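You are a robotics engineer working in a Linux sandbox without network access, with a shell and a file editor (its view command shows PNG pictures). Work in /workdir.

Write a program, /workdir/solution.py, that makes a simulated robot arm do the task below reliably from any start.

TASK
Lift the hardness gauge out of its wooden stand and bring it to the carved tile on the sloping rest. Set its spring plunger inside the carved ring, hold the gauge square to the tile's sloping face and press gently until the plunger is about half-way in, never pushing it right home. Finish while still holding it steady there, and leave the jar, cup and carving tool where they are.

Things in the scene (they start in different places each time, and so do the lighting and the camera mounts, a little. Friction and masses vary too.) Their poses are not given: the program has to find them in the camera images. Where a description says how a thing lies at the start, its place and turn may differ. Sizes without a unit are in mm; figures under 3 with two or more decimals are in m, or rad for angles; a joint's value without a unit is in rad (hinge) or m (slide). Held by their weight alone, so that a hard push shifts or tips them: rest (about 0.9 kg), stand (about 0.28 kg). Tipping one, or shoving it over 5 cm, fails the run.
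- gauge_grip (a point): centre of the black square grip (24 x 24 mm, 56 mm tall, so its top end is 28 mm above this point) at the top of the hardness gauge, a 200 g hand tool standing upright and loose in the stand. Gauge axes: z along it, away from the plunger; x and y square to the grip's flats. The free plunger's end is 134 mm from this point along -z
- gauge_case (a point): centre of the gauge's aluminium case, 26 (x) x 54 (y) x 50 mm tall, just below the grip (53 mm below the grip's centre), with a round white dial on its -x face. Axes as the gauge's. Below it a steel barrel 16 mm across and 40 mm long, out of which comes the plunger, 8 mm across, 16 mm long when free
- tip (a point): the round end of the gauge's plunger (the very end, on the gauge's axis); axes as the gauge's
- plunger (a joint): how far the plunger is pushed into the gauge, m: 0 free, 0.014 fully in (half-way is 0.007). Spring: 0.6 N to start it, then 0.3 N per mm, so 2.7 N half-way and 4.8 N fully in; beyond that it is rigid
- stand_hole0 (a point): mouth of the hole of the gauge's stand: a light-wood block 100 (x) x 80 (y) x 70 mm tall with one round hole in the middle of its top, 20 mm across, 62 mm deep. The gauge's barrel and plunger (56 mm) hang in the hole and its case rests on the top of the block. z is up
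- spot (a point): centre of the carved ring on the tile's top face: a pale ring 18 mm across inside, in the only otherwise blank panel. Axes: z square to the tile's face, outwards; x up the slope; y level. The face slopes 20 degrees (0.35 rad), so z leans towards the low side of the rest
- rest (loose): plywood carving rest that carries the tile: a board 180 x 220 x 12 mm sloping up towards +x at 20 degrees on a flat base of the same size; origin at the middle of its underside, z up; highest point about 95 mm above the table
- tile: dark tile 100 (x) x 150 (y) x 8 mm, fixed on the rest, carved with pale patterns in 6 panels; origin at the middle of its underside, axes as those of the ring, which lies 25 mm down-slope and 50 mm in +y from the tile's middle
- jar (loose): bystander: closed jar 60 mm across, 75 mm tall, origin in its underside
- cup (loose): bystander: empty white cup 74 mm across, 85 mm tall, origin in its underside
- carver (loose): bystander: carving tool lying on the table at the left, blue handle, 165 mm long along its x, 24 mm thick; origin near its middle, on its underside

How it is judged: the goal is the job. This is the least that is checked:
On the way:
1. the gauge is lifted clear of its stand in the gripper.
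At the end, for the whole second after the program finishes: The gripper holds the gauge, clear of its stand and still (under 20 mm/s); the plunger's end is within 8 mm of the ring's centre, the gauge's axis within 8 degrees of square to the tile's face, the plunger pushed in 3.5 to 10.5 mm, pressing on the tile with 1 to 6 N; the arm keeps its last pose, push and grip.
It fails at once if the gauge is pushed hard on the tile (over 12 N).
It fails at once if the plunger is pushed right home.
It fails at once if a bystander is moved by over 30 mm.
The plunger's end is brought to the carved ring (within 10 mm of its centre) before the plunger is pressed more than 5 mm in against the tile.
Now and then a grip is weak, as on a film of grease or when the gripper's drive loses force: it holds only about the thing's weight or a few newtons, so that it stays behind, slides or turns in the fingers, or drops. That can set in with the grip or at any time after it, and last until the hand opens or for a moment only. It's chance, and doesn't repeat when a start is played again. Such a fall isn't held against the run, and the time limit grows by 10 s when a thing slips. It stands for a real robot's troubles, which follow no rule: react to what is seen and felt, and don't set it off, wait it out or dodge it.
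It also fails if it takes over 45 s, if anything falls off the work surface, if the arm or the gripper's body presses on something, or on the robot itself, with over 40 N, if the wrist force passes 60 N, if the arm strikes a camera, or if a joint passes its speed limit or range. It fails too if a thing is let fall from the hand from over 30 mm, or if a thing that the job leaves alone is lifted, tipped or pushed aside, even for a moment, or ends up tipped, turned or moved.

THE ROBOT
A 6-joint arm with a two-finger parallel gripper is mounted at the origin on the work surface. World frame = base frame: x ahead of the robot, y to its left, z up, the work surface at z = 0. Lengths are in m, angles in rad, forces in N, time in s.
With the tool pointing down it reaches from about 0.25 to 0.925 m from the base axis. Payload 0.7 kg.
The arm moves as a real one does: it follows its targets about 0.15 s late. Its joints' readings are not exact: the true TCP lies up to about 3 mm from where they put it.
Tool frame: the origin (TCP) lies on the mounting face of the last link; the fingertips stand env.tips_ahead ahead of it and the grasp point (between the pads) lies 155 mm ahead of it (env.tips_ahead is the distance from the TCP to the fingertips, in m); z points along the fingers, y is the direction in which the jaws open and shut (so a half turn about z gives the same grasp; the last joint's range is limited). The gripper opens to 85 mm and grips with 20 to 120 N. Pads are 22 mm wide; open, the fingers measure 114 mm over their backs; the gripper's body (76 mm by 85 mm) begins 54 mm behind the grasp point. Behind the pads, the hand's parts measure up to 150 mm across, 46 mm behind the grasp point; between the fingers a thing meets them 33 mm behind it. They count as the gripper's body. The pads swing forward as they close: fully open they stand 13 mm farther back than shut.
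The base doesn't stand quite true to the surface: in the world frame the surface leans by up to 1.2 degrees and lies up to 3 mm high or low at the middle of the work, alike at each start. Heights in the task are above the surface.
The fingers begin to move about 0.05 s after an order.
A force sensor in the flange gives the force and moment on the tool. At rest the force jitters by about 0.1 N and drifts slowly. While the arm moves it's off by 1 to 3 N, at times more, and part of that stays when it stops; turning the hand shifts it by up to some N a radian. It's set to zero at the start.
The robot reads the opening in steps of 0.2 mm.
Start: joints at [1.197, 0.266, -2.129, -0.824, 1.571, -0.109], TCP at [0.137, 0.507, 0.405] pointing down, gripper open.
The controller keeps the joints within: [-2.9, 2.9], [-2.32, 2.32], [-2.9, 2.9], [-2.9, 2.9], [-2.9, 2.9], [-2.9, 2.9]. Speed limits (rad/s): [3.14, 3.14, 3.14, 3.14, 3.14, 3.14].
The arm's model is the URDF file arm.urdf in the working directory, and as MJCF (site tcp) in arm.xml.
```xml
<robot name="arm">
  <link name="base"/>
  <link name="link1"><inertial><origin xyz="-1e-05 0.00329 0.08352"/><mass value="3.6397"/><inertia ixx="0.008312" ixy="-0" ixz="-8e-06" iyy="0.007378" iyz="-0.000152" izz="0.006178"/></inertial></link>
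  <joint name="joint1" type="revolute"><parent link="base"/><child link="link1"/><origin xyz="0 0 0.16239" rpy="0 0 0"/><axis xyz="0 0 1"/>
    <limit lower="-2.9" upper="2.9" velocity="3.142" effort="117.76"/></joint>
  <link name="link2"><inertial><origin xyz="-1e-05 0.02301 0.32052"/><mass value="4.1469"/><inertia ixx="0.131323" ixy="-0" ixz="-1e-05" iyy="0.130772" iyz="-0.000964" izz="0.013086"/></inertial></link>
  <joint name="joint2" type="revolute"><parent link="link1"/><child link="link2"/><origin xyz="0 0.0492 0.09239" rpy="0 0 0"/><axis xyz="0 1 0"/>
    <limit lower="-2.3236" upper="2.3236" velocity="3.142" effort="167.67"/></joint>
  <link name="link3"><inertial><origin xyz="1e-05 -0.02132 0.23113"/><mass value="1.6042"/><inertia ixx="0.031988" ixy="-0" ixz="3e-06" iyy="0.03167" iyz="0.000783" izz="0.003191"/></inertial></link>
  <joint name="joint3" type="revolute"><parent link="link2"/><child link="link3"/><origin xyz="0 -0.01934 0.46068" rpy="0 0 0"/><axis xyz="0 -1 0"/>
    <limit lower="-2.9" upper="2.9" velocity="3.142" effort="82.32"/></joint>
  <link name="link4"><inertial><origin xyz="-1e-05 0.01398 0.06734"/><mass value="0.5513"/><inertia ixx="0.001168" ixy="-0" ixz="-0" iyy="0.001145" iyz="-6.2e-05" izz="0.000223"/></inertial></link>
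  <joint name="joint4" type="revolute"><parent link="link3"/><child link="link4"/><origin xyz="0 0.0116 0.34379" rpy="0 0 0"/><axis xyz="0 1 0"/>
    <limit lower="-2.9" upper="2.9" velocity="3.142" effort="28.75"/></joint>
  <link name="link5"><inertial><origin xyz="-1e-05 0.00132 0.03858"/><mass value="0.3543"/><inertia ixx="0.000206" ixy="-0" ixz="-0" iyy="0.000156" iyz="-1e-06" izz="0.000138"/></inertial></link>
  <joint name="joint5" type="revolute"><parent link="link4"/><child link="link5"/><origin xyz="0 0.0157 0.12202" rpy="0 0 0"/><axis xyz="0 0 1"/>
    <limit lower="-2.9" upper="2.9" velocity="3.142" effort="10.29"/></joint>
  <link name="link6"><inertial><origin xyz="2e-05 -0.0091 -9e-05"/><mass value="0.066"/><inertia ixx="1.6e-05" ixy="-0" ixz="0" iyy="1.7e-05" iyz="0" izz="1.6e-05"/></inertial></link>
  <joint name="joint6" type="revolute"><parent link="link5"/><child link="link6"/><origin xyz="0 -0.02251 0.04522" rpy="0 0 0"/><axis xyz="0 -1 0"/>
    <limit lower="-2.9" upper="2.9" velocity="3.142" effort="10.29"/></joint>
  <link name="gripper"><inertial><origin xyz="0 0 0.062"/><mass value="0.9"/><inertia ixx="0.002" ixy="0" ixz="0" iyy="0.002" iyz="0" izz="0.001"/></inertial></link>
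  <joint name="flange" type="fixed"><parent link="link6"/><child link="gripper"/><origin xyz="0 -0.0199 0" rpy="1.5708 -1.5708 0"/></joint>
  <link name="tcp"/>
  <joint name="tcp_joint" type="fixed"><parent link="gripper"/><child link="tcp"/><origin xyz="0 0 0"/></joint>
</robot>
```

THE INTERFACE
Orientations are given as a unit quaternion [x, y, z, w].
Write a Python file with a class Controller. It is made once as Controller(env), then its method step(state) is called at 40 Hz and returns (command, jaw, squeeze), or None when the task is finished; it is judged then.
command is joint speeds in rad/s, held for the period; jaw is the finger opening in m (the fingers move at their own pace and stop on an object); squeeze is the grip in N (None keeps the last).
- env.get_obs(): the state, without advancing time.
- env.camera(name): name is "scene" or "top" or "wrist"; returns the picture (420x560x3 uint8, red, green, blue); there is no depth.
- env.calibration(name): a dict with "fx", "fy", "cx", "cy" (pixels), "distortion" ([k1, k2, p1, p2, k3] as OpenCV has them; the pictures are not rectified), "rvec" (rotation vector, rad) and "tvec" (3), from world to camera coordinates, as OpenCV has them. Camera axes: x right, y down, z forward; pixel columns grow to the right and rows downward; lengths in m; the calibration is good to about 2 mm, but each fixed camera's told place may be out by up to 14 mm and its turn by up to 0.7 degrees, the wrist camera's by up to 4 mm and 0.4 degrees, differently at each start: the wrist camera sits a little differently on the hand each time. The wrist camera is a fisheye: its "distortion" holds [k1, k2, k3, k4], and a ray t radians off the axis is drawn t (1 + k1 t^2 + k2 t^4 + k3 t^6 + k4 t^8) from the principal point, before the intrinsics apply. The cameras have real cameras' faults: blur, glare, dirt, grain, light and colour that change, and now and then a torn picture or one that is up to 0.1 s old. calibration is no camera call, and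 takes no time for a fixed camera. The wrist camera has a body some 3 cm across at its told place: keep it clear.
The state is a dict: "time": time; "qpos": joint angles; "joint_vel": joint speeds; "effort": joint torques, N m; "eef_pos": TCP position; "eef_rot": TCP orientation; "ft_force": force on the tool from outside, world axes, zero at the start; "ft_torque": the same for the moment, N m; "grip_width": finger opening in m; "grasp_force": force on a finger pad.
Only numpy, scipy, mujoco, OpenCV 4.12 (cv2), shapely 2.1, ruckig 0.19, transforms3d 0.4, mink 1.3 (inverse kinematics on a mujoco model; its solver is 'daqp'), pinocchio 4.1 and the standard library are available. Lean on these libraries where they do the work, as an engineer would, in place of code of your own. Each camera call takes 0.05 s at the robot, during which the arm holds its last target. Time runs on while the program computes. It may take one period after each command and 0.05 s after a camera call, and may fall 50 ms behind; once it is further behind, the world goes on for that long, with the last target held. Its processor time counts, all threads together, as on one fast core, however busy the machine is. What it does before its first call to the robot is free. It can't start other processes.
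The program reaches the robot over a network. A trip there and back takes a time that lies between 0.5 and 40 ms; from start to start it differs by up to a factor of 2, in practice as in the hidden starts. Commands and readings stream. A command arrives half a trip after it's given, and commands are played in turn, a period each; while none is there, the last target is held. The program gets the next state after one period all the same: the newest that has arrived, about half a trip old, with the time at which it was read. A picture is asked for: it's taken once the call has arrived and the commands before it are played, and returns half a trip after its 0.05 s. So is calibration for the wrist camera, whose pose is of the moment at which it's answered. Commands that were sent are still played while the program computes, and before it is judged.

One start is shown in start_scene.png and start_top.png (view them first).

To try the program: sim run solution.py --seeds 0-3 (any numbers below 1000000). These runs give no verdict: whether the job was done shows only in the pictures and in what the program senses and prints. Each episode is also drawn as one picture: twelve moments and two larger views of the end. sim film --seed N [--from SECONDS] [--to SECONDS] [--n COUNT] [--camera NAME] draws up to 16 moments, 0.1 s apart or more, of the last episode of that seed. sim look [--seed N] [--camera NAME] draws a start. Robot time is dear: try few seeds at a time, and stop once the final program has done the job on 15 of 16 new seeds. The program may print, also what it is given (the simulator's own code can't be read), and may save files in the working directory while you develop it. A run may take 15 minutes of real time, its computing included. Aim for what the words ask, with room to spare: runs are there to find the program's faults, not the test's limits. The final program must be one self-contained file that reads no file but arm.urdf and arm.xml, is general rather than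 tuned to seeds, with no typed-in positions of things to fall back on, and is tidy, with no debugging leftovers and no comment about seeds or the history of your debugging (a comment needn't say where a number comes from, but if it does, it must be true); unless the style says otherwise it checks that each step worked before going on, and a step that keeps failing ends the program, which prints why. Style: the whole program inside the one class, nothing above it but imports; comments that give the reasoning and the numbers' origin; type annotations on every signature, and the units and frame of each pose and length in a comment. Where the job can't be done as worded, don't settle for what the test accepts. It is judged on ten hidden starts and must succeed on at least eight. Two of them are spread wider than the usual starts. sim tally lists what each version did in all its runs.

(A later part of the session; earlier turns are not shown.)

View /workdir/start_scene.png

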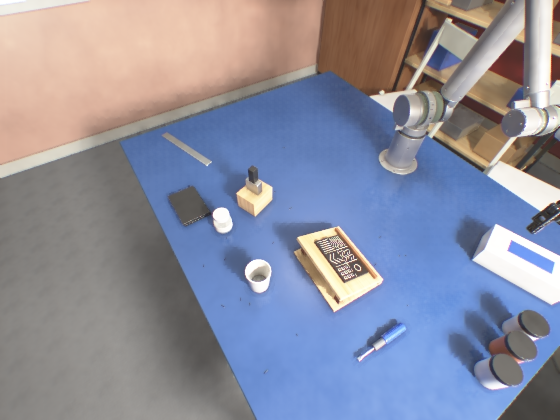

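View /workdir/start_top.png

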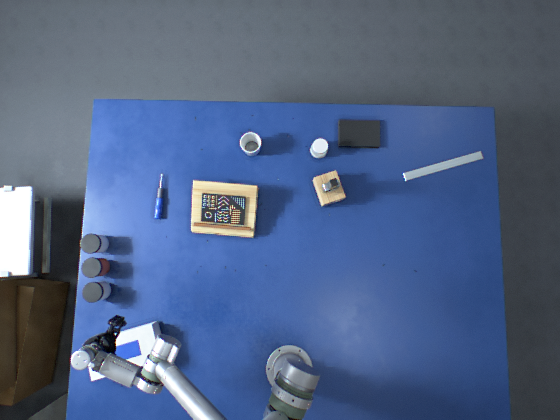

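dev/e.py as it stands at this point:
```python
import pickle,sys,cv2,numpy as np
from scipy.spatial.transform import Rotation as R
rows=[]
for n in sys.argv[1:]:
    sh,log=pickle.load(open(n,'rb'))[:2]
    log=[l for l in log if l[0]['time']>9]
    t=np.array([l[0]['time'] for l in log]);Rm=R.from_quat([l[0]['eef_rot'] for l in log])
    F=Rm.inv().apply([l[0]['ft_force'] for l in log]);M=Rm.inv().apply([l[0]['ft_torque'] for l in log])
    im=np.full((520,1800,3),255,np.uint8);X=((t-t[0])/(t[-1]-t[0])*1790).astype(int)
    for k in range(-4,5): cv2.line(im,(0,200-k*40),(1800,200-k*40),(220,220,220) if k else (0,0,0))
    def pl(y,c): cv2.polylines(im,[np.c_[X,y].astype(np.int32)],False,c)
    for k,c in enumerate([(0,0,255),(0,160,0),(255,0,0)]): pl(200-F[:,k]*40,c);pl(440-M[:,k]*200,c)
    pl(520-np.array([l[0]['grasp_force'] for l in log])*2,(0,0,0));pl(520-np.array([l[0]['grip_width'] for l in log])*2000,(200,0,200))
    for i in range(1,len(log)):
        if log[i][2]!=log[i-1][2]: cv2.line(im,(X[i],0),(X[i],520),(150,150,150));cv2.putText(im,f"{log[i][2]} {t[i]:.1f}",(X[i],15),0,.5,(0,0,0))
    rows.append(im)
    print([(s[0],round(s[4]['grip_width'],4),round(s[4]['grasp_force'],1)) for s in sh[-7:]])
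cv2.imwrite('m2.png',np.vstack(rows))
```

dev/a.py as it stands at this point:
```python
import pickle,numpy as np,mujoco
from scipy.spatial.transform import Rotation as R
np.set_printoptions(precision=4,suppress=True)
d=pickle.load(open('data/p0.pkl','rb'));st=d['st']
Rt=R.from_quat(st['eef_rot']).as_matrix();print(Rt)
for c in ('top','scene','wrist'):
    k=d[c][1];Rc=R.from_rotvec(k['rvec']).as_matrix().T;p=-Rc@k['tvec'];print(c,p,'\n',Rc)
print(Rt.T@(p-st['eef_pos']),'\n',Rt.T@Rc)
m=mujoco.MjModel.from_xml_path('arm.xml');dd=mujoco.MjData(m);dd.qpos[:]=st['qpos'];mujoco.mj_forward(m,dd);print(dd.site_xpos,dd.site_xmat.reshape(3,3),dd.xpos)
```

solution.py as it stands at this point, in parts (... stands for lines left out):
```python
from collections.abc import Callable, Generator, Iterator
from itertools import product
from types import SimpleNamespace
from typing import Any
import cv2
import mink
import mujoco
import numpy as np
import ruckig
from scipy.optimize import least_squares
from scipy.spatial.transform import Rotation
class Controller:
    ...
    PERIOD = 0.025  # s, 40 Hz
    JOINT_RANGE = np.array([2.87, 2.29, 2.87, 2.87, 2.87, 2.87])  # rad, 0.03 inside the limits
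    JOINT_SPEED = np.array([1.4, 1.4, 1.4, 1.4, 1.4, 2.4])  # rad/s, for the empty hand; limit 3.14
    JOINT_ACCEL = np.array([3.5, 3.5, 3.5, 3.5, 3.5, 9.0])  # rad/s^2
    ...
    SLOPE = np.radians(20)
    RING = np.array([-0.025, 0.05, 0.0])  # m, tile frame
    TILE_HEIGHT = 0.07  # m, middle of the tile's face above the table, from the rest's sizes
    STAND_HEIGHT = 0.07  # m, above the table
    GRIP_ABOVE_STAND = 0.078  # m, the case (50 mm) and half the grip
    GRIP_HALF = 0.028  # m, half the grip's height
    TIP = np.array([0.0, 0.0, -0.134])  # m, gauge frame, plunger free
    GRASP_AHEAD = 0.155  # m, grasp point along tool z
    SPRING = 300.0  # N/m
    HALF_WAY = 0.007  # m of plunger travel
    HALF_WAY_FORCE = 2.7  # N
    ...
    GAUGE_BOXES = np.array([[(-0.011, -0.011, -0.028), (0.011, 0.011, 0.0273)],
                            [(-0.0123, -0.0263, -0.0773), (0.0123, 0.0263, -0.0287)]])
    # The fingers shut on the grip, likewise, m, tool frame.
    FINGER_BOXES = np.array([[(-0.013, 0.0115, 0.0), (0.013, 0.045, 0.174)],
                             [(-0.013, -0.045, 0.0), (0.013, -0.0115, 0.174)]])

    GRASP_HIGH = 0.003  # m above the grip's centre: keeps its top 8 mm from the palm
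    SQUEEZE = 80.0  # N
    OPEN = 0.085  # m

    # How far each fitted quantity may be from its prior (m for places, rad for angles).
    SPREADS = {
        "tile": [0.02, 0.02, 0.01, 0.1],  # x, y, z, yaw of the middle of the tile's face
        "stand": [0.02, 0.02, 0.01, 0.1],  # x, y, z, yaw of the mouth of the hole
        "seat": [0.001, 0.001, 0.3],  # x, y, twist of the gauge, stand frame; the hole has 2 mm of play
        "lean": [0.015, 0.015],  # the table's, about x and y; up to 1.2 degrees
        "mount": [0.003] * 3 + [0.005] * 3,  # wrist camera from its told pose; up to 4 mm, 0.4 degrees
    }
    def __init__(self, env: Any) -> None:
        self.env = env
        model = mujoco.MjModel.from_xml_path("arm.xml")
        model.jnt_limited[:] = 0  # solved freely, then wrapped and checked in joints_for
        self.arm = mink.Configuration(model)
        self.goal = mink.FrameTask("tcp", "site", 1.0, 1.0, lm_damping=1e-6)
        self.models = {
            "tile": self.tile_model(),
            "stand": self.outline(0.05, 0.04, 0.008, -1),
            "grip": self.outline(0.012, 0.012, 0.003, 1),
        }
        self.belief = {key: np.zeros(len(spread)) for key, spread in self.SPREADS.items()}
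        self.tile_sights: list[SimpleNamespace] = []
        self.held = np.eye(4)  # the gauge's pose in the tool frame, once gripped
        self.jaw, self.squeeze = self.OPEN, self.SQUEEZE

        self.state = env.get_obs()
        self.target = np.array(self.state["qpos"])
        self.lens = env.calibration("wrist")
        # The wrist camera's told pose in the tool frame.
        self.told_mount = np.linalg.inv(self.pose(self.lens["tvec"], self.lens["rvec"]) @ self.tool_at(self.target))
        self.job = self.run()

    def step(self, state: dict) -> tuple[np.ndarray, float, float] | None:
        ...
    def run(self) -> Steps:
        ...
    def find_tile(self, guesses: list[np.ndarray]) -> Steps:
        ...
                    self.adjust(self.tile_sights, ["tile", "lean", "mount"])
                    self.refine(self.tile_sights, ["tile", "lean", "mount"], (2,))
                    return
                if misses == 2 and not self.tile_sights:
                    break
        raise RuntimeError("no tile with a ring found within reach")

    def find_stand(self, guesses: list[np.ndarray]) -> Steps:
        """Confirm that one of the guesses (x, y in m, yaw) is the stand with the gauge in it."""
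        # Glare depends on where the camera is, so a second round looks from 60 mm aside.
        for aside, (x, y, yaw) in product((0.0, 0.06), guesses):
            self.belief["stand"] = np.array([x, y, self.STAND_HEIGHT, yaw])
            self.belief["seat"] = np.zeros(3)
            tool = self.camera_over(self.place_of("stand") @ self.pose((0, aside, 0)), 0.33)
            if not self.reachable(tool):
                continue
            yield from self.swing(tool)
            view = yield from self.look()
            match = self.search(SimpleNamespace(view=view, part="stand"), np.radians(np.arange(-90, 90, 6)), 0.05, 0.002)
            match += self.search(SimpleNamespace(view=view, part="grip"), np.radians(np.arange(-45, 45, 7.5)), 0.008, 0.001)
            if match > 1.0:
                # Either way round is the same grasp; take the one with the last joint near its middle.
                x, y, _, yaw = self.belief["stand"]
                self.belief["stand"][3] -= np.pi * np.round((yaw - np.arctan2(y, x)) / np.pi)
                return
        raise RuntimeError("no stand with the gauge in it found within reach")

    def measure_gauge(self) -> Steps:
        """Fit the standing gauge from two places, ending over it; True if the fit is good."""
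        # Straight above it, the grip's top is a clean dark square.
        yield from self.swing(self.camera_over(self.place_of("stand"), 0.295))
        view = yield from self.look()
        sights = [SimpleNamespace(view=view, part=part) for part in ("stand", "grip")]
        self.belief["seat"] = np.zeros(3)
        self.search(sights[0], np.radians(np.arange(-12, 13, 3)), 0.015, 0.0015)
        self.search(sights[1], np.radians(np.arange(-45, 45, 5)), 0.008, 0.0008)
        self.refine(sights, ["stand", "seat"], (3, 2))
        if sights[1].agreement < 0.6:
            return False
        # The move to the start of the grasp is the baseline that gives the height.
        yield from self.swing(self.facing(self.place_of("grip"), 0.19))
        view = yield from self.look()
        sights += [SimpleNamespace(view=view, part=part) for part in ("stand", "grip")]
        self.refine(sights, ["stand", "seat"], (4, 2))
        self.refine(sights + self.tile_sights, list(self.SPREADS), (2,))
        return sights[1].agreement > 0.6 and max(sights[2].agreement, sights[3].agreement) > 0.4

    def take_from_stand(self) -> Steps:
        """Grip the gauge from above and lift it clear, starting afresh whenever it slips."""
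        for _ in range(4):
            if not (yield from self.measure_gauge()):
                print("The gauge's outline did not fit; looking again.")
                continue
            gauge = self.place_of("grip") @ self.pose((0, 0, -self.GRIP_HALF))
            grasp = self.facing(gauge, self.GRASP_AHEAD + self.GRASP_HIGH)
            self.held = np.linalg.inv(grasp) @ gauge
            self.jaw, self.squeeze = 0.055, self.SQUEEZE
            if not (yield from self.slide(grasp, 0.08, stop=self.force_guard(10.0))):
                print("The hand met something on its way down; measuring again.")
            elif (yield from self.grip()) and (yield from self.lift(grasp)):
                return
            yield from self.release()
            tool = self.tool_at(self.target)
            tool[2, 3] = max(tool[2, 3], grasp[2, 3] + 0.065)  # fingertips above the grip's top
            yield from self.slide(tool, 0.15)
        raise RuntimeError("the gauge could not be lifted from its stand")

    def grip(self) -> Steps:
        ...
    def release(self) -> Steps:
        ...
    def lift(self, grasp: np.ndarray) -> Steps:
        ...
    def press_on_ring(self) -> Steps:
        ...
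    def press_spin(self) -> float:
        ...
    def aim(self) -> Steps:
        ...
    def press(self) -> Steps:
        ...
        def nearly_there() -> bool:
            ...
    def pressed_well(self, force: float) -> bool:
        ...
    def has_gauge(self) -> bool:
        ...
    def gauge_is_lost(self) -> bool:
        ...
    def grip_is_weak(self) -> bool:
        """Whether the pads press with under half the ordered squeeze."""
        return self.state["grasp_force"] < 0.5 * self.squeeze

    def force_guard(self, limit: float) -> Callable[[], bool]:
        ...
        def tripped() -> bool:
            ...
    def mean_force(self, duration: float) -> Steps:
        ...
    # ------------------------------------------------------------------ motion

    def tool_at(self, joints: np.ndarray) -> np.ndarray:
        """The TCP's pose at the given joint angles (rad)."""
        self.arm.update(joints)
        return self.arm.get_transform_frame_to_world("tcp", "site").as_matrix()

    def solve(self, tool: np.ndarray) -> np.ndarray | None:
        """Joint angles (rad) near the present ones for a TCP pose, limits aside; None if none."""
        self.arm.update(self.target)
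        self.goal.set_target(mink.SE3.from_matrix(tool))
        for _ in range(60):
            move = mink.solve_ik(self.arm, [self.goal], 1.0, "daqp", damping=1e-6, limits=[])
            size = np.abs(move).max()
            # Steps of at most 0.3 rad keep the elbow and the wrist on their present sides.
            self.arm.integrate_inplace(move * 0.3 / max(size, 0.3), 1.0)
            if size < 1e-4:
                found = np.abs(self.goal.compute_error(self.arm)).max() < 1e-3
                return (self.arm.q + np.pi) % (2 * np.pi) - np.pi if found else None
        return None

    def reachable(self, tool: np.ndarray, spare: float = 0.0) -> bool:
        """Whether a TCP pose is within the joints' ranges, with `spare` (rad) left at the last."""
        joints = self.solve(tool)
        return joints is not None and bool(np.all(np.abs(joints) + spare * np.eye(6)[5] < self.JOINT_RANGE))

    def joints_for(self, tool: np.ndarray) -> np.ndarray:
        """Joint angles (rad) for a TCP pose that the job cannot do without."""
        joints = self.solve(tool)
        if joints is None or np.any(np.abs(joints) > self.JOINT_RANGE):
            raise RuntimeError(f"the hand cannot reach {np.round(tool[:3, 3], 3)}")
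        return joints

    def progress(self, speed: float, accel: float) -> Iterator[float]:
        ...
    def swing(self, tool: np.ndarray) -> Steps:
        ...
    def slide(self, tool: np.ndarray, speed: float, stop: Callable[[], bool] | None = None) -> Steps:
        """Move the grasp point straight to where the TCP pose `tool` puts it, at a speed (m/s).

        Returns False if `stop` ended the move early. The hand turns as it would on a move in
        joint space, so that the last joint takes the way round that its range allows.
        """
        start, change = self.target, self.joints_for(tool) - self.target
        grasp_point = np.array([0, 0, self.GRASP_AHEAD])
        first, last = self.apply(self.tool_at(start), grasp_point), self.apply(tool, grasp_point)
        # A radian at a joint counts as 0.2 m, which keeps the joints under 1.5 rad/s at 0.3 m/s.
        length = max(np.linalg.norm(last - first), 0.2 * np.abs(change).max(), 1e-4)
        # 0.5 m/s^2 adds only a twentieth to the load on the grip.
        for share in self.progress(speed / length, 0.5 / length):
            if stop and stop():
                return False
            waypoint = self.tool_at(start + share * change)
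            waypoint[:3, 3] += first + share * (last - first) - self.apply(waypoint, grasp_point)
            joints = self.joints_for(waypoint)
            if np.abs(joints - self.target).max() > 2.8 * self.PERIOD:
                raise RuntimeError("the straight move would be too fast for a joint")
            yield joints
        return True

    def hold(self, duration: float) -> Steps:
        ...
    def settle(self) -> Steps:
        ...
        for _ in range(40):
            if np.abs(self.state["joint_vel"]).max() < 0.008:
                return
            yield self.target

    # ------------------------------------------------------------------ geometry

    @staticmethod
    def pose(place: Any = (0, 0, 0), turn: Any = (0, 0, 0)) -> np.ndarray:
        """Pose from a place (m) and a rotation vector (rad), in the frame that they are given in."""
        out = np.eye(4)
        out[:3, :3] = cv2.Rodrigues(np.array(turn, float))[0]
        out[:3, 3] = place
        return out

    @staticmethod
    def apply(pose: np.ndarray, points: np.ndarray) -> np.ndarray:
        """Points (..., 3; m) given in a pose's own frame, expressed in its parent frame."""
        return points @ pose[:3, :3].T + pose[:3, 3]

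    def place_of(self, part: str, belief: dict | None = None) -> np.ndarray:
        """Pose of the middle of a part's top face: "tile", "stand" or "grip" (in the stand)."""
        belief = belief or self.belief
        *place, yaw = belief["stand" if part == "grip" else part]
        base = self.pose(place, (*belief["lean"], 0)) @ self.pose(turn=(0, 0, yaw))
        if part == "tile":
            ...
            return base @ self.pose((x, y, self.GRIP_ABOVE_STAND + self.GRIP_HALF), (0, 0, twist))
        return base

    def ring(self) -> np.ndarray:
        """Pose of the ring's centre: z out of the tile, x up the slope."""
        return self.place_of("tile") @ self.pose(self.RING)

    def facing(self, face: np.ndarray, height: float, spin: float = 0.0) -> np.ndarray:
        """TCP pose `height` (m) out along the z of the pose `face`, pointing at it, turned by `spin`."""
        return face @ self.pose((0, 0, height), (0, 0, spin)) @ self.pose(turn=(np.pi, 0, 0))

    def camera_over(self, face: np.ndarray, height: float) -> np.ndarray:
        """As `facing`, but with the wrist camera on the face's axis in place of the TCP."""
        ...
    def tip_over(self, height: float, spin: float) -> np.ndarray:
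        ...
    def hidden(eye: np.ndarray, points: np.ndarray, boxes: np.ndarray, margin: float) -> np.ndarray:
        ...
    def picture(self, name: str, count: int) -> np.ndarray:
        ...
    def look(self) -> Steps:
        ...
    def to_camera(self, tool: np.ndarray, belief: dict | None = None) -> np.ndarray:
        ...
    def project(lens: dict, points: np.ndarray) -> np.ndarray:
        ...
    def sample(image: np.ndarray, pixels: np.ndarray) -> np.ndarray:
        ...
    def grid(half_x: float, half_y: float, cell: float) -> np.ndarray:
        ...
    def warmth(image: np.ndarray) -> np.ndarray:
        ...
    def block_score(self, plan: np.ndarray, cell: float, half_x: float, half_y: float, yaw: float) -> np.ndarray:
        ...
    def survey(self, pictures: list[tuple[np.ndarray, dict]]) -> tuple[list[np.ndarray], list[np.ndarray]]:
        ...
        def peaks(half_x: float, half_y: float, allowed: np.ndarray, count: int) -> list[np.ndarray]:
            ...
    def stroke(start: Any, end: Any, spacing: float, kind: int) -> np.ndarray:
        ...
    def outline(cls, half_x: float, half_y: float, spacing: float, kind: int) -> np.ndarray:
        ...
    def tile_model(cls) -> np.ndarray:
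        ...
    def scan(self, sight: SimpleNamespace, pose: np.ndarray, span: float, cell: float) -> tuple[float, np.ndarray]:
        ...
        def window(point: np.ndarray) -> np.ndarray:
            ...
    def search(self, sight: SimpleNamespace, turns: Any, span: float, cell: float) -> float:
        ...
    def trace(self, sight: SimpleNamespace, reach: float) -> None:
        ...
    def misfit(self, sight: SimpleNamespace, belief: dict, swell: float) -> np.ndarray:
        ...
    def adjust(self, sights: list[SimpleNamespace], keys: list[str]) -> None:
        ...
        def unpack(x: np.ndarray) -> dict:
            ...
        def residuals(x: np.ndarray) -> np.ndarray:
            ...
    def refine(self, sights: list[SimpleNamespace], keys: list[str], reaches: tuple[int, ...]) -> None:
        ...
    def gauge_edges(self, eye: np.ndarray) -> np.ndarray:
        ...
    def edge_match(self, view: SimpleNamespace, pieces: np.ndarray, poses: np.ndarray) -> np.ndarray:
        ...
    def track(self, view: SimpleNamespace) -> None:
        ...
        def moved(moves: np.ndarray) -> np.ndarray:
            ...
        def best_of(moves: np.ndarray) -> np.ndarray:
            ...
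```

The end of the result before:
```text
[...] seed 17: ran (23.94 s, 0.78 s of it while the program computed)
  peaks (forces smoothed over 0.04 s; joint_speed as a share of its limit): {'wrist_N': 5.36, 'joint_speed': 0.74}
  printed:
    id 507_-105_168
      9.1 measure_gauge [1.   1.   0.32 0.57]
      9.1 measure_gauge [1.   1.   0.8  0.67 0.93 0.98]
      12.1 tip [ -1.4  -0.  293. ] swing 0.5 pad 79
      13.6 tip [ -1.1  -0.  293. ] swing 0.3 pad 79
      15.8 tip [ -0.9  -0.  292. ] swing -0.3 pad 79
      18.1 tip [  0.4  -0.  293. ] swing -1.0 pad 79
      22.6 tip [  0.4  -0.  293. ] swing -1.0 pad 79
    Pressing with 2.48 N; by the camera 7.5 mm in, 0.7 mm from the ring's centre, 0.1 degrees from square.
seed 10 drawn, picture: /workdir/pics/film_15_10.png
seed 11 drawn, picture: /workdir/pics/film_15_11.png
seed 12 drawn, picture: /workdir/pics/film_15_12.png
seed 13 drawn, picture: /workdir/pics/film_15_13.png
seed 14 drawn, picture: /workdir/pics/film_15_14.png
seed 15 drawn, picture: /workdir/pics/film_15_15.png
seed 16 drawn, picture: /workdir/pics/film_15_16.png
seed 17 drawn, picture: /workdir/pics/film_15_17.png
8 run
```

```bash
cd /workdir; sim film --seed 10 --from 1.5 --to 4.6 --n 12; python - <<'E'
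import pickle,numpy as np,cv2
np.set_printoptions(precision=3,suppress=True,linewidth=170)
sh=pickle.load(open('data/r_430_196_-175.pkl','rb'))[0]
for s in sh: print(s[0],round(s[4]['time'],1),s[4]['qpos'],s[5]['tile'])
im=[s[2][...,::-1] for s in sh[:6]]
cv2.imwrite('m.png',np.vstack([np.hstack(im[i:i+3]) for i in (0,3)]))
E
ls -t pics | head -1; cp pics/$(ls -t pics | head -1) m2.png
```

View /workdir/m2.png

View /workdir/m.png

```text
picture: /workdir/pics/part_0_10.png
find_tile 2.5 [ 0.602  0.319 -2.56  -1.564  1.329  2.316] [ 0.429  0.208  0.076 -0.168]
find_tile 4.8 [ 0.627  0.302 -2.534 -1.516  1.324 -0.283] [ 0.429  0.207  0.076 -0.165]
find_stand 6.8 [-0.558  0.233 -2.194 -0.853  1.574 -1.082] [ 0.429  0.207  0.076 -0.165]
find_stand 9.2 [ 0.217  0.81  -1.144 -0.385  1.577  1.788] [ 0.429  0.207  0.076 -0.165]
find_stand 11.4 [-0.37   0.735 -1.298 -0.459  1.575 -0.544] [ 0.429  0.207  0.076 -0.165]
find_stand 13.1 [-0.495  0.146 -2.314 -0.886  1.575 -1.019] [ 0.429  0.207  0.076 -0.165]
measure_gauge 14.2 [-0.526  0.299 -2.256 -0.982  1.575 -0.945] [ 0.429  0.207  0.076 -0.165]
measure_gauge 15.4 [-0.42   0.356 -2.134 -0.916  1.575 -0.694] [ 0.429  0.207  0.076 -0.157]
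lift 19.5 [-0.421  0.441 -2.179 -1.048  1.582 -0.696] [ 0.429  0.207  0.076 -0.157]
lift 21.1 [-0.423  0.252 -2.062 -0.742  1.582 -0.698] [ 0.429  0.207  0.076 -0.157]
aim 24.4 [ 0.645  0.149 -2.512 -1.343  1.322  2.345] [ 0.429  0.208  0.077 -0.158]
aim 26.7 [ 0.61   0.376 -2.555 -1.622  1.331  2.311] [ 0.429  0.207  0.077 -0.157]
aim 31.4 [ 0.595  0.442 -2.566 -1.707  1.341  2.294] [ 0.429  0.207  0.076 -0.155]
part_0_10.png
```

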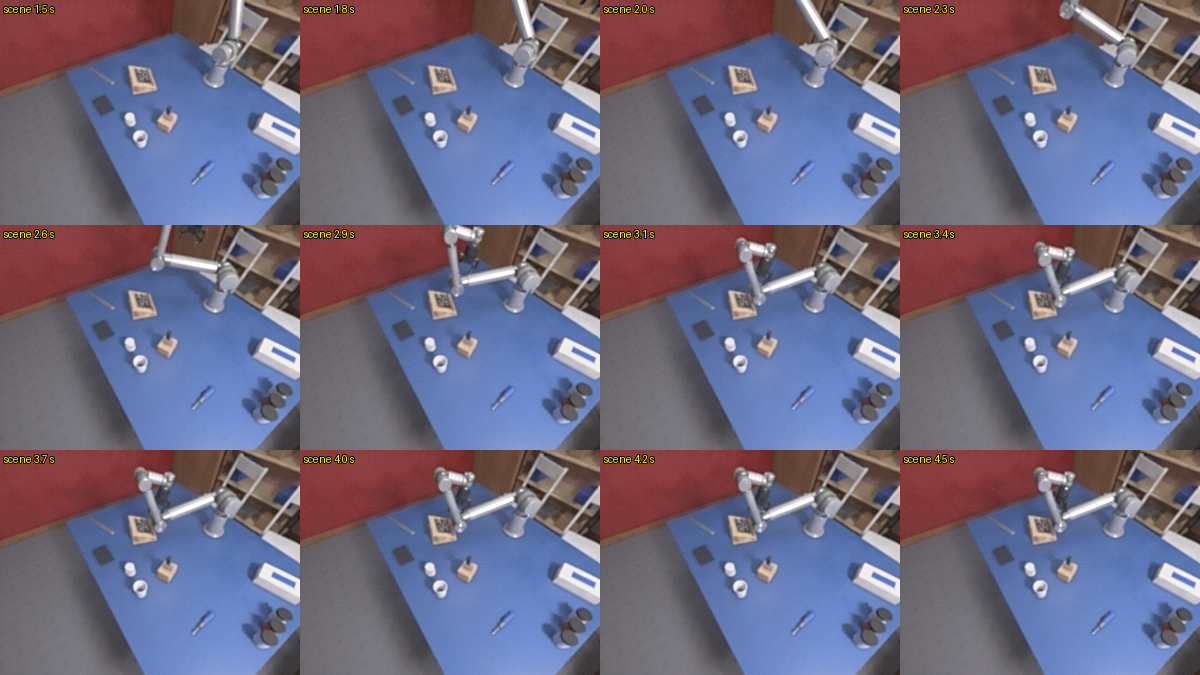

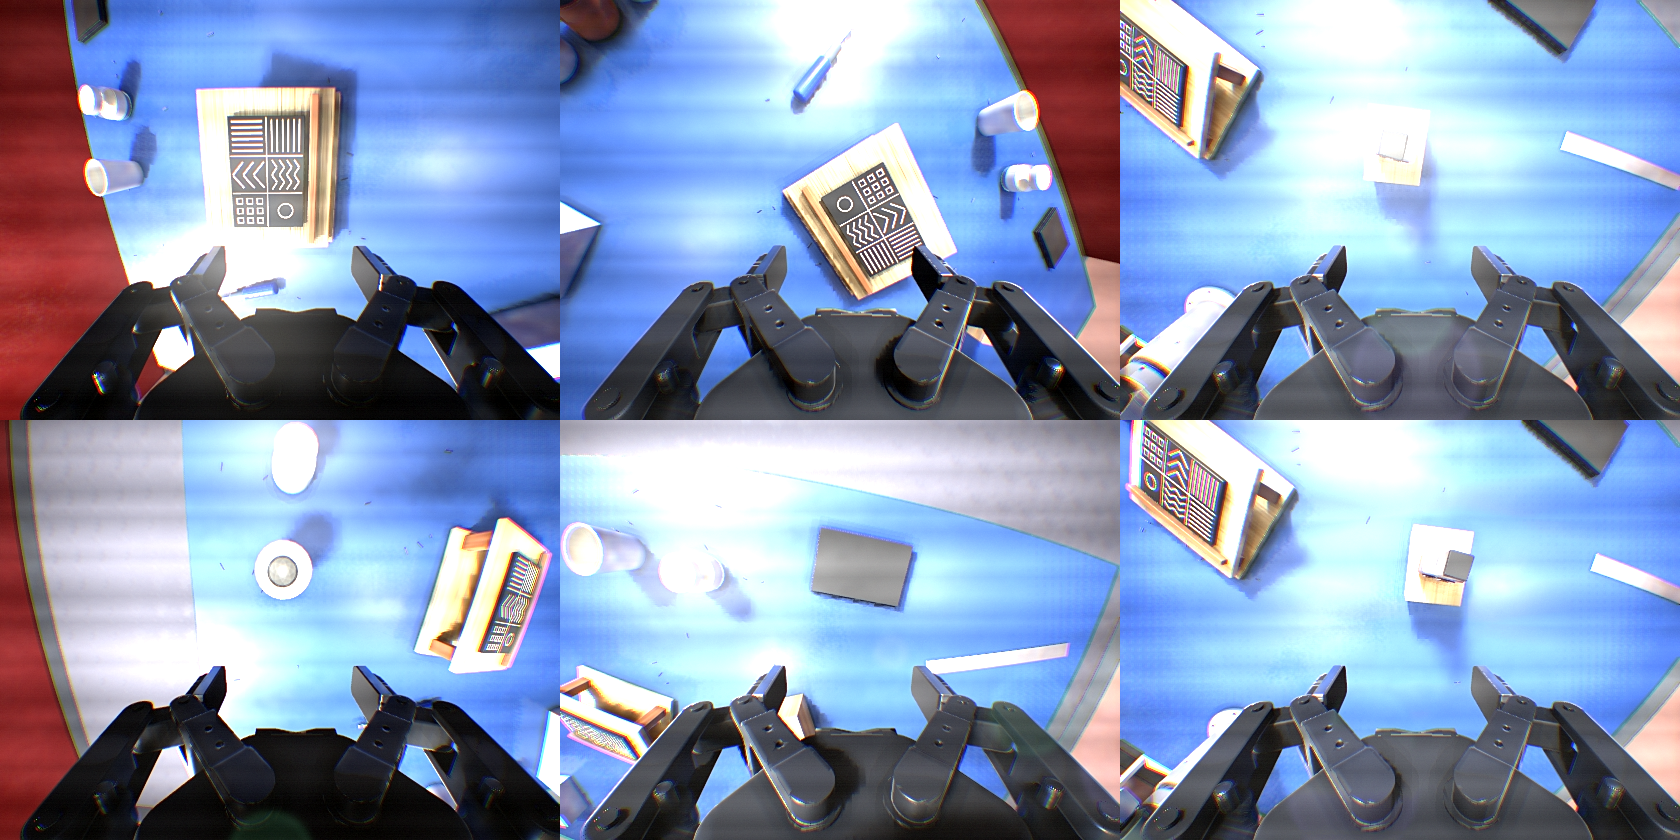

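```bash
cd /workdir; cat > dev/t3.py <<'E'
import sys,pickle,time,glob;sys.path.insert(0,'.')
from solution import *
np.set_printoptions(precision=3,suppress=True);cv2.setNumThreads(1)
def load(f):
    sh,log,b,tm,lens,fx=pickle.load(open(f,'rb'))
    c=Controller.__new__(Controller);c.belief=b;c.told_mount=tm;c.lens=lens
    c.models={"tile": c.tile_model(),"stand": c.outline(0.05, 0.04, 0.008, -1),"grip": c.outline(0.012, 0.012, 0.003, 1)}
    return c,sh,log,fx
def view(s):
    col=s[2].astype(np.float32);g=col.mean(2)
    return SimpleNamespace(tool=s[3],colour=col,channels={'tile':g,'grip':g,'stand':col[...,0].copy()})
def crop(c,s,box,k,P):
    x0,y0,w,h=box
    im=cv2.resize(s[2][y0:y0+h,x0:x0+w,::-1],None,fx=k,fy=k,interpolation=cv2.INTER_CUBIC)
    for u in c.project(c.lens,c.apply(c.to_camera(s[3]),P)): cv2.circle(im,tuple(np.round((u-[x0,y0]+.5)*k-.5).astype(int)),1,(0,0,255),-1)
    return im
if __name__=='__main__':
  rows=[]
  for f in sys.argv[1:]:
    c,sh,log,fx=load(f);b=dict(c.belief)
    for s in sh:
        if s[0]=='find_stand':
            c.belief=dict(s[5]);v=view(s)
            print(f,c.search(SimpleNamespace(view=v,part='stand'),np.radians(np.arange(-90,90,6)),.05,.002),c.search(SimpleNamespace(view=v,part='grip'),np.radians(np.arange(-45,45,7.5)),.008,.001))
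    c.belief=b;row=[]
    P=np.vstack([c.apply(c.place_of(p),c.models[p][:,:3]) for p in ('stand','grip')])
    g=[s for s in sh if s[0]=='measure_gauge'][-2:]
    row+=[crop(c,g[0],(220,95,120,120),2,P),crop(c,g[1],(230,155,120,120),2,P)]
    s=sh[-1];G=s[3]@s[6];E=c.gauge_edges(c.apply(np.linalg.inv(c.to_camera(s[3])@G),np.zeros(3))).reshape(-1,3)
    row+=[crop(c,s,(255,185,60,60),4,np.vstack([c.apply(G,E[::2]),c.apply(c.place_of('tile'),c.models['tile'][:24,:3])]))]
    rows.append(np.hstack(row))
  if len(rows)%2: rows.append(rows[0]*0)
  cv2.imwrite('m.png',np.vstack([np.hstack(rows[i:i+2]) for i in range(0,len(rows),2)]))
E
python dev/t3.py data/r_*; python dev/e.py data/r_430* data/r_493* data/r_654*
```

View /workdir/m.png

View /workdir/m2.png

```text
data/r_430_196_-175.pkl 0.59308374 0.38429117
data/r_430_196_-175.pkl 0.4096176 0.23402514
data/r_430_196_-175.pkl 0.56656146 0.11672663
data/r_430_196_-175.pkl 0.8015186 0.8086838
data/r_486_-119_112.pkl 0.9141246 0.869551
data/r_493_-259_329.pkl 0.91839933 0.90816295
data/r_507_-105_168.pkl 0.9034726 0.9078598
data/r_521_308_-245.pkl 0.91452897 0.9123128
data/r_591_112_-77.pkl 0.9169877 0.911179
data/r_654_280_-105.pkl 0.85135955 0.8879024
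[('measure_gauge', 0.085, 0.0), ('measure_gauge', 0.085, 0.0), ('lift', 0.0231, 78.6), ('lift', 0.0231, 78.6), ('aim', 0.0231, 78.5), ('aim', 0.0231, 78.5), ('aim', 0.0231, 78.8)]
[('measure_gauge', 0.085, 0.0), ('measure_gauge', 0.085, 0.0), ('lift', 0.0231, 80.3), ('lift', 0.0231, 80.3), ('aim', 0.0231, 80.4), ('aim', 0.0231, 80.3), ('aim', 0.0231, 80.6)]
[('measure_gauge', 0.085, 0.0), ('measure_gauge', 0.085, 0.0), ('lift', 0.0231, 78.7), ('lift', 0.0231, 78.7), ('aim', 0.0231, 78.6), ('aim', 0.0231, 78.7), ('aim', 0.0231, 79.0)]
```

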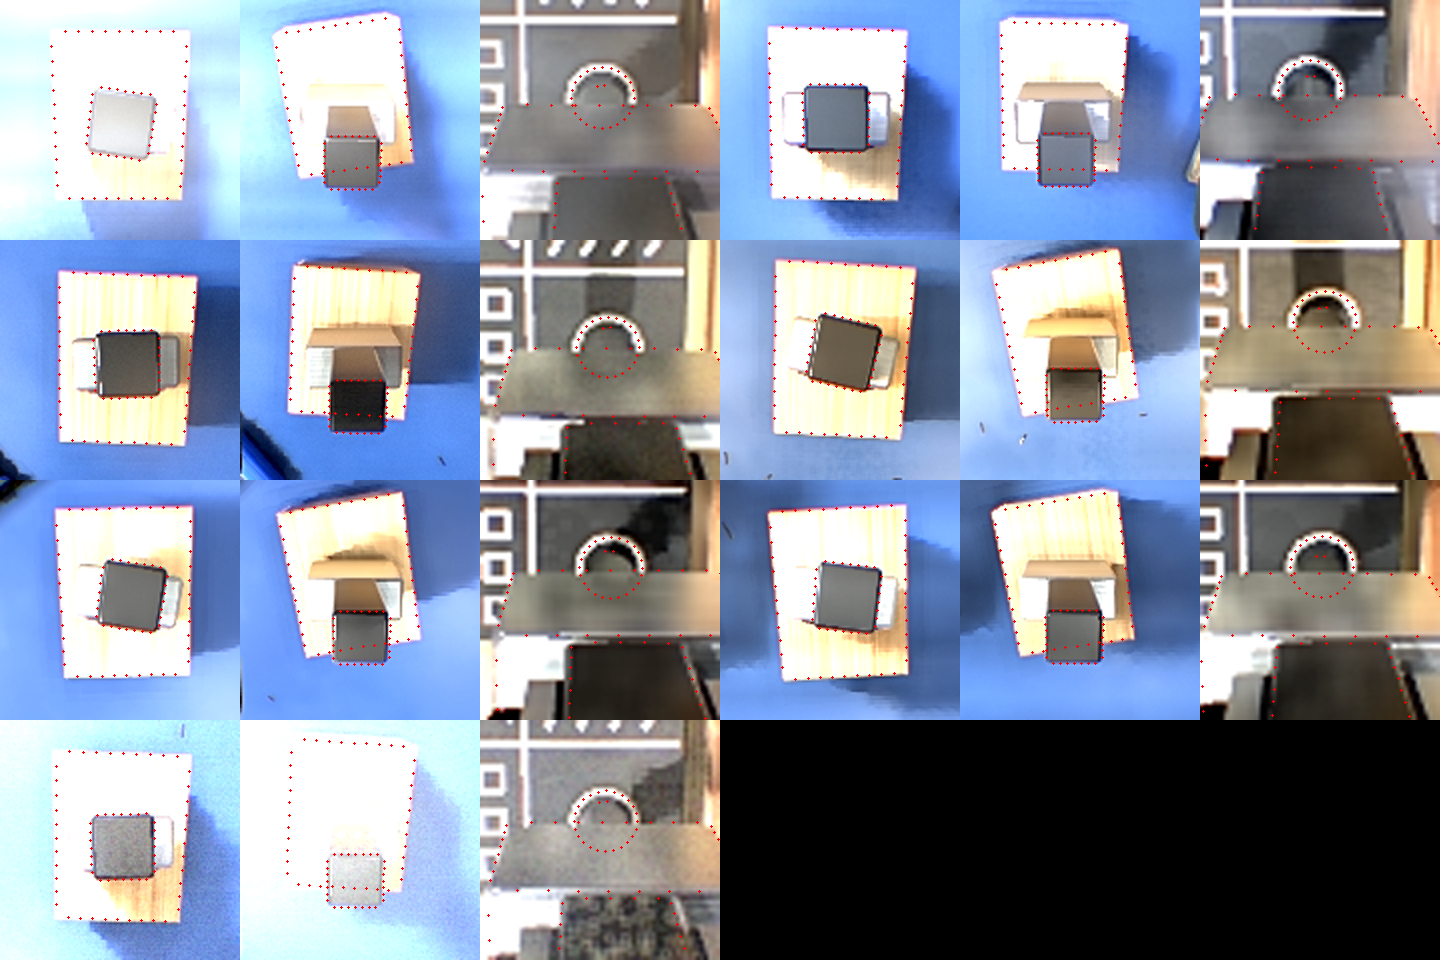

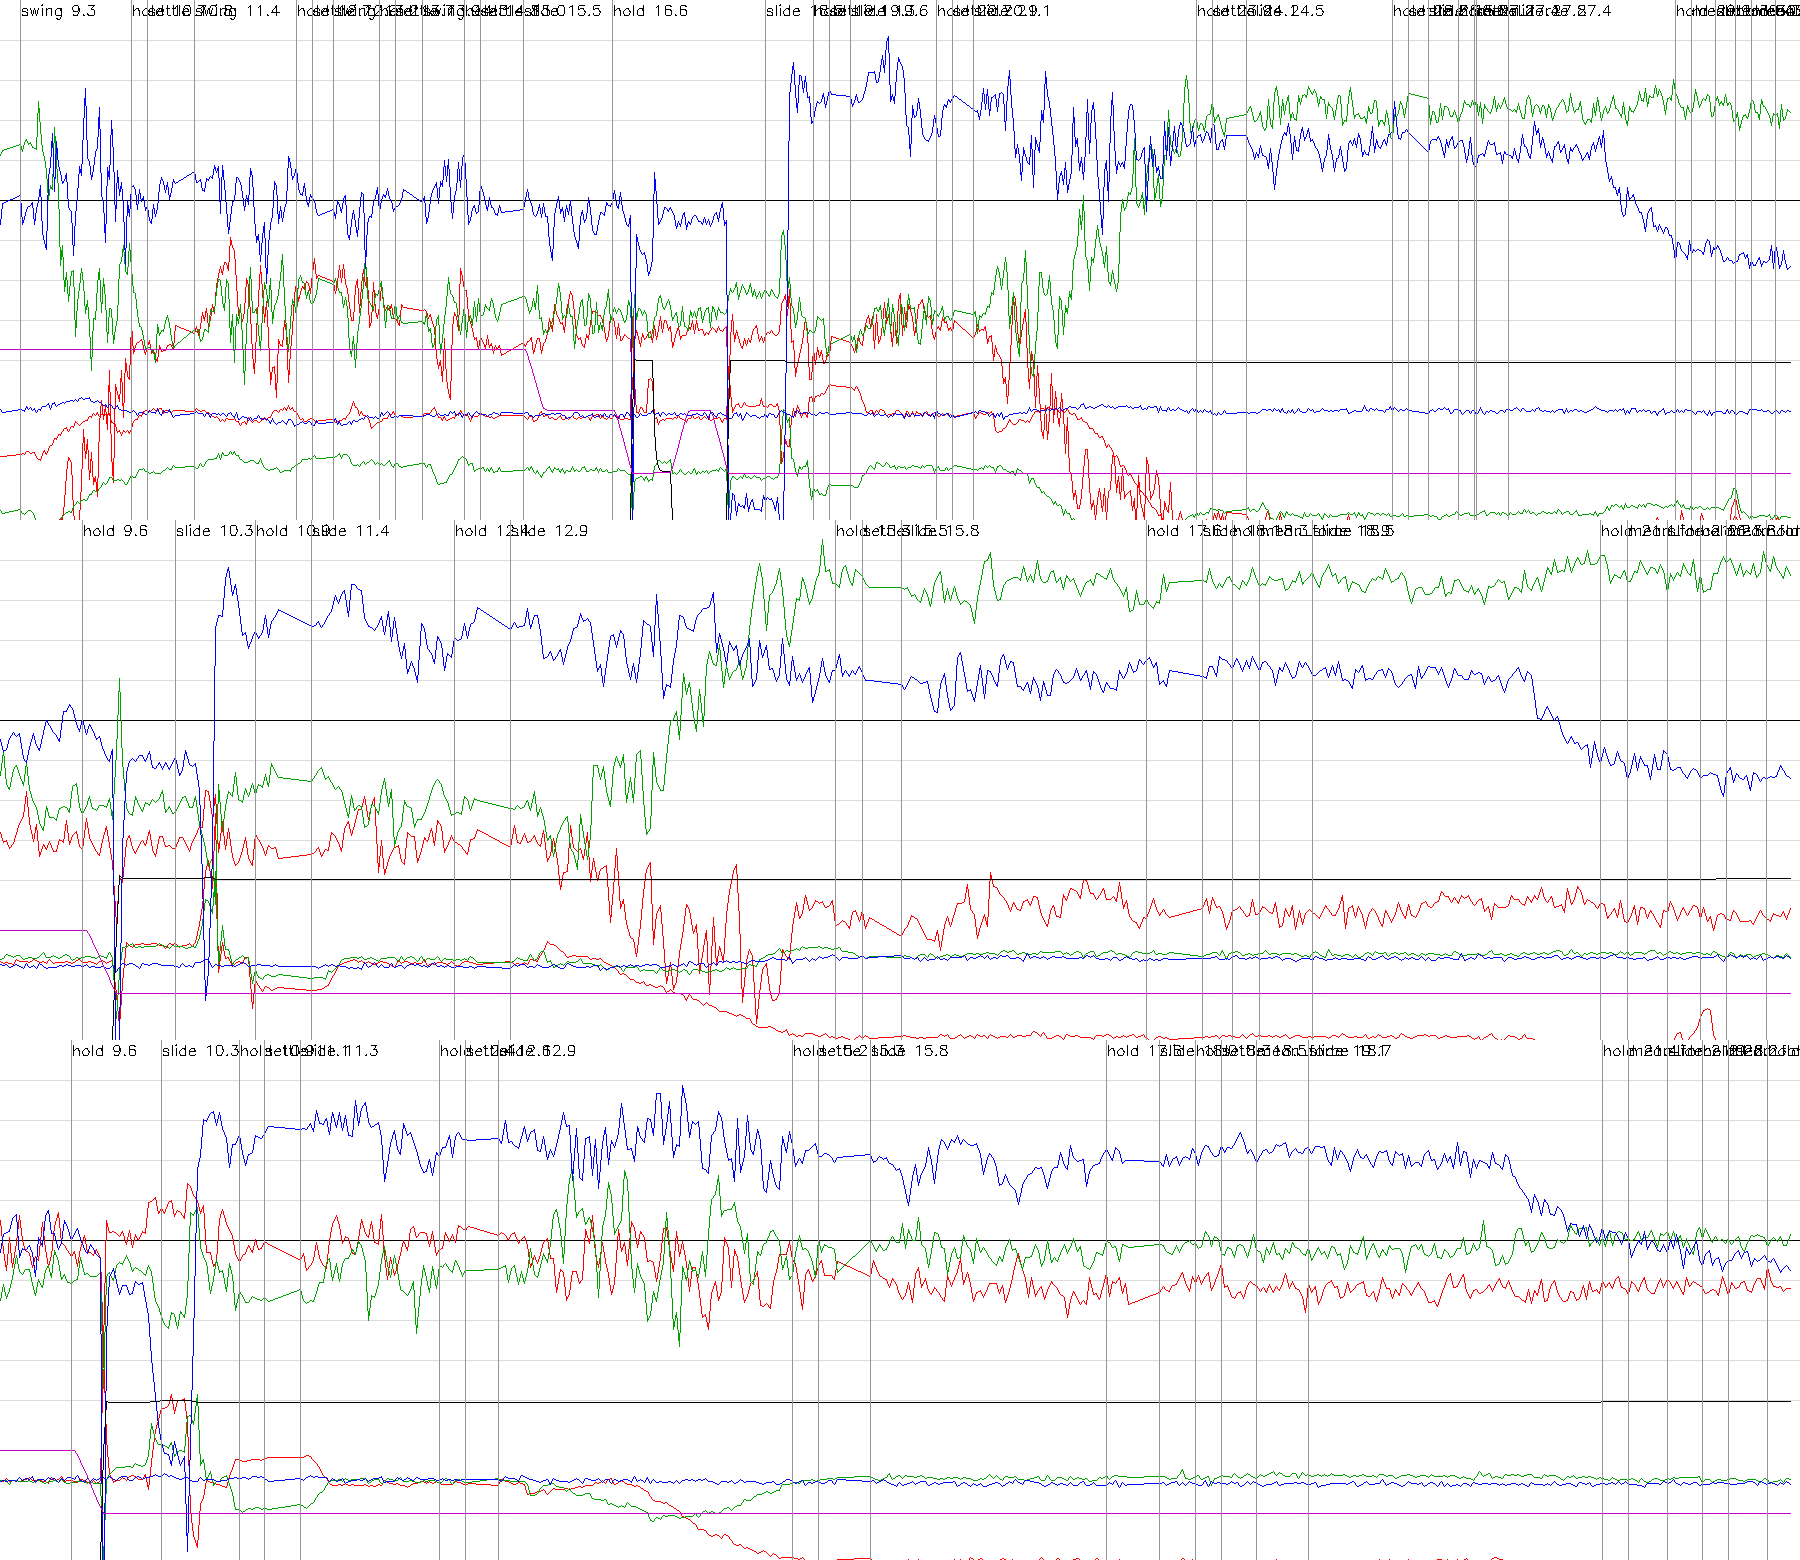

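```bash
cd /workdir; python - <<'E'
s=open('solution.py').read()
def rep(a,b):
    global s
    assert s.count(a)==1,(s.count(a),a); s=s.replace(a,b)
def between(a,b,new):
    global s
    i=s.index(a);j=s.index(b,i);s=s[:i]+new+s[j:]
between('    def solve(','    def reachable','''    def solve(self, tool: np.ndarray, guess: np.ndarray | None = None) -> np.ndarray | None:
        """Joint angles (rad) for a TCP pose, limits aside, with elbow and wrist as at the start."""
        if guess is None:
            # The starting posture, turned to face the pose. With the tool down, its yaw is
            # the first joint's angle less the last's.
            bearing, yaw = np.arctan2(tool[1, 3], tool[0, 3]), np.arctan2(-tool[0, 1], tool[1, 1]) + np.pi
            guess = np.r_[bearing, self.posture[1:5], bearing - yaw]
        self.arm.update(guess)
        self.goal.set_target(mink.SE3.from_matrix(tool))
        for _ in range(40):
            move = mink.solve_ik(self.arm, [self.goal], 1.0, "daqp", damping=1e-6, limits=[])
            size = np.abs(move).max()
            self.arm.integrate_inplace(move * 0.3 / max(size, 0.3), 1.0)  # at most 0.3 rad a step
            if size < 1e-4:
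                break
        joints = (self.arm.q + np.pi) % (2 * np.pi) - np.pi
        same_sides = np.all(joints[[2, 4]] * self.posture[[2, 4]] > 0)
        return joints if same_sides and np.abs(self.goal.compute_error(self.arm)).max() < 1e-3 else None

''')
rep('''    def joints_for(self, tool: np.ndarray) -> np.ndarray:
        """Joint angles (rad) for a TCP pose that the job cannot do without."""
        joints = self.solve(tool)''','''    def joints_for(self, tool: np.ndarray, guess: np.ndarray | None = None) -> np.ndarray:
        """Joint angles (rad) for a TCP pose that the job cannot do without."""
        joints = self.solve(tool, guess)''')
rep('joints = self.joints_for(waypoint)','joints = self.joints_for(waypoint, self.target)')
rep('''        self.target = np.array(self.state["qpos"])
''','''        self.target = self.posture = np.array(self.state["qpos"])
''')
rep('wrapped and checked in joints_for','wrapped and checked against JOINT_RANGE')
between('    def find_stand(','    def take_from_stand','''    def find_stand(self, guesses: list[np.ndarray]) -> Steps:
        """Confirm that one of the guesses (x, y in m, yaw) is the stand with the gauge in it."""
        for (x, y, yaw), aside in product(guesses, self.ASIDE[:3]):
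            self.belief["stand"] = np.array([x, y, self.STAND_HEIGHT, self.easiest(yaw, x, y)])
            self.belief["seat"] = np.zeros(3)
            tool = self.camera_over(self.place_of("stand") @ self.pose(1.5 * aside), 0.33)
            if not self.reachable(tool):
                continue
            yield from self.swing(tool)
            view = yield from self.look()
            match = self.search(SimpleNamespace(view=view, part="stand"), np.radians(np.arange(-90, 90, 6)), 0.05, 0.002)
            match += self.search(SimpleNamespace(view=view, part="grip"), np.radians(np.arange(-45, 45, 7.5)), 0.008, 0.001)
            if match > 1.1:  # of 2; a clear view gives about 1.8, the cup or the notebook 0.7
                self.belief["stand"][3] = self.easiest(self.belief["stand"][3], x, y)
                return
        raise RuntimeError("no stand with the gauge in it found within reach")

    def measure_gauge(self) -> Steps:
        """Fit the standing gauge from two places, ending over it; True if the fit is good."""
        # From straight above, the grip's top is a clean dark square, unless it mirrors a lamp.
        before = dict(self.belief, seat=np.zeros(3))
        for aside in self.ASIDE:
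            self.belief = dict(before)
            yield from self.swing(self.camera_over(self.place_of("stand") @ self.pose(aside), 0.295))
            view = yield from self.look()
            sights = [SimpleNamespace(view=view, part=part) for part in ("stand", "grip")]
            self.search(sights[0], np.radians(np.arange(-12, 13, 3)), 0.015, 0.0015)
            match = self.search(sights[1], np.radians(np.arange(-45, 45, 5)), 0.008, 0.0008)
            self.refine(sights, ["stand", "seat"], (3, 2))
            if match > 0.45 and sights[1].agreement > 0.6:
                break
        else:
            self.belief = before
            return False
        # The move to the start of the grasp is the baseline that gives the height.
        yield from self.swing(self.facing(self.place_of("grip"), 0.19))
        view = yield from self.look()
        sights += [SimpleNamespace(view=view, part=part) for part in ("stand", "grip")]
        self.refine(sights + self.tile_sights, list(self.SPREADS), (4, 2, 2))
        return sights[1].agreement > 0.6 and max(sights[2].agreement, sights[3].agreement) > 0.4

''')
rep('''    SQUEEZE = 80.0''','''    # Camera places to try over the stand (m, stand frame); glare differs between them.
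    ASIDE = np.array([(0, 0, 0), (0, 0.035, 0), (0, -0.035, 0), (-0.04, 0, 0)])
    SQUEEZE = 80.0''')
rep('''    def facing(self''','''    @staticmethod
    def easiest(yaw: float, x: float, y: float) -> float:
        """Of a yaw (rad) and its half turn, the one that eases the last joint at (x, y) (m)."""
        return yaw - np.pi * np.round((yaw - np.arctan2(y, x)) / np.pi)

    def facing(self''')
rep('with under half the ordered squeeze','with under three quarters of the ordered squeeze')
rep('0.5 * self.squeeze','0.75 * self.squeeze')
open('solution.py','w').write(s)
E
cat > dev/t4.py <<'E'
import sys,pickle,time;sys.path.insert(0,'.')
from solution import *
np.set_printoptions(precision=2,suppress=True)
d=pickle.load(open('data/p0.pkl','rb'))
c=Controller(SimpleNamespace(get_obs=lambda:d['st'],calibration=lambda n:d[n][1]))
rng=np.random.default_rng(0);bad=0;low=[];tl=[];sp=[]
def play(g,tip=False):
    for q in g:
        sp.append(abs(q-c.target).max()/.025);c.target=q
        T=c.tool_at(q)
        if tip: tl.append(c.apply(T@c.held,c.TIP)[2])
        else: low.append(c.apply(T,np.array([0,0,.174]))[2])
for n in range(150):
    r=[rng.uniform(.38,.72),rng.uniform(-.4,.4),.07,rng.uniform(-.9,.9)];s=[rng.uniform(.35,.74),rng.uniform(-.4,.4),.07,rng.uniform(-1.5,1.5)]
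    s[3]=c.easiest(s[3],*s[:2]);c.belief['tile']=np.array(r);c.belief['stand']=np.array(s);c.target=c.posture
    try:
        k=0
        for spin in np.radians([-90,60,-15,100,-60]):
            T=c.facing(c.ring(),.32,spin)
            if c.reachable(T) and k<2: play(c.swing(T));k+=1
        if k<2: raise RuntimeError('views')
        play(c.swing(c.camera_over(c.place_of('stand'),.33)));play(c.swing(c.camera_over(c.place_of('stand'),.295)))
        g=c.place_of('grip')@c.pose((0,0,-.028));G=c.facing(g,.158);c.held=np.linalg.inv(G)@g
        c.target=c.joints_for(G@c.pose((0,0,-.12)));spin=c.press_spin()
        play(c.slide(c.tip_over(.07,spin),.3),True)
    except RuntimeError as e: bad+=1;print(np.array(r),np.array(s),e,np.hypot(*c.ring()[:2,3]).round(3))
print(bad,min(low),np.percentile(low,.1),min(tl),max(sp))
E
python dev/t4.py
```

```text
[0.41 0.07 0.07 0.42] [ 0.66  0.07  0.07 -1.11] views 0.381
[0.38 0.18 0.07 0.32] [0.61 0.15 0.07 0.26] views 0.407
[ 0.42 -0.06  0.07  0.22] [ 0.5   0.17  0.07 -0.81] views 0.387
[0.41 0.13 0.07 0.39] [ 0.5  -0.23  0.07 -0.27] views 0.402
4 0.18259791358540298 0.18510097523637156 0.12717252214530264 2.4000000000000377
```

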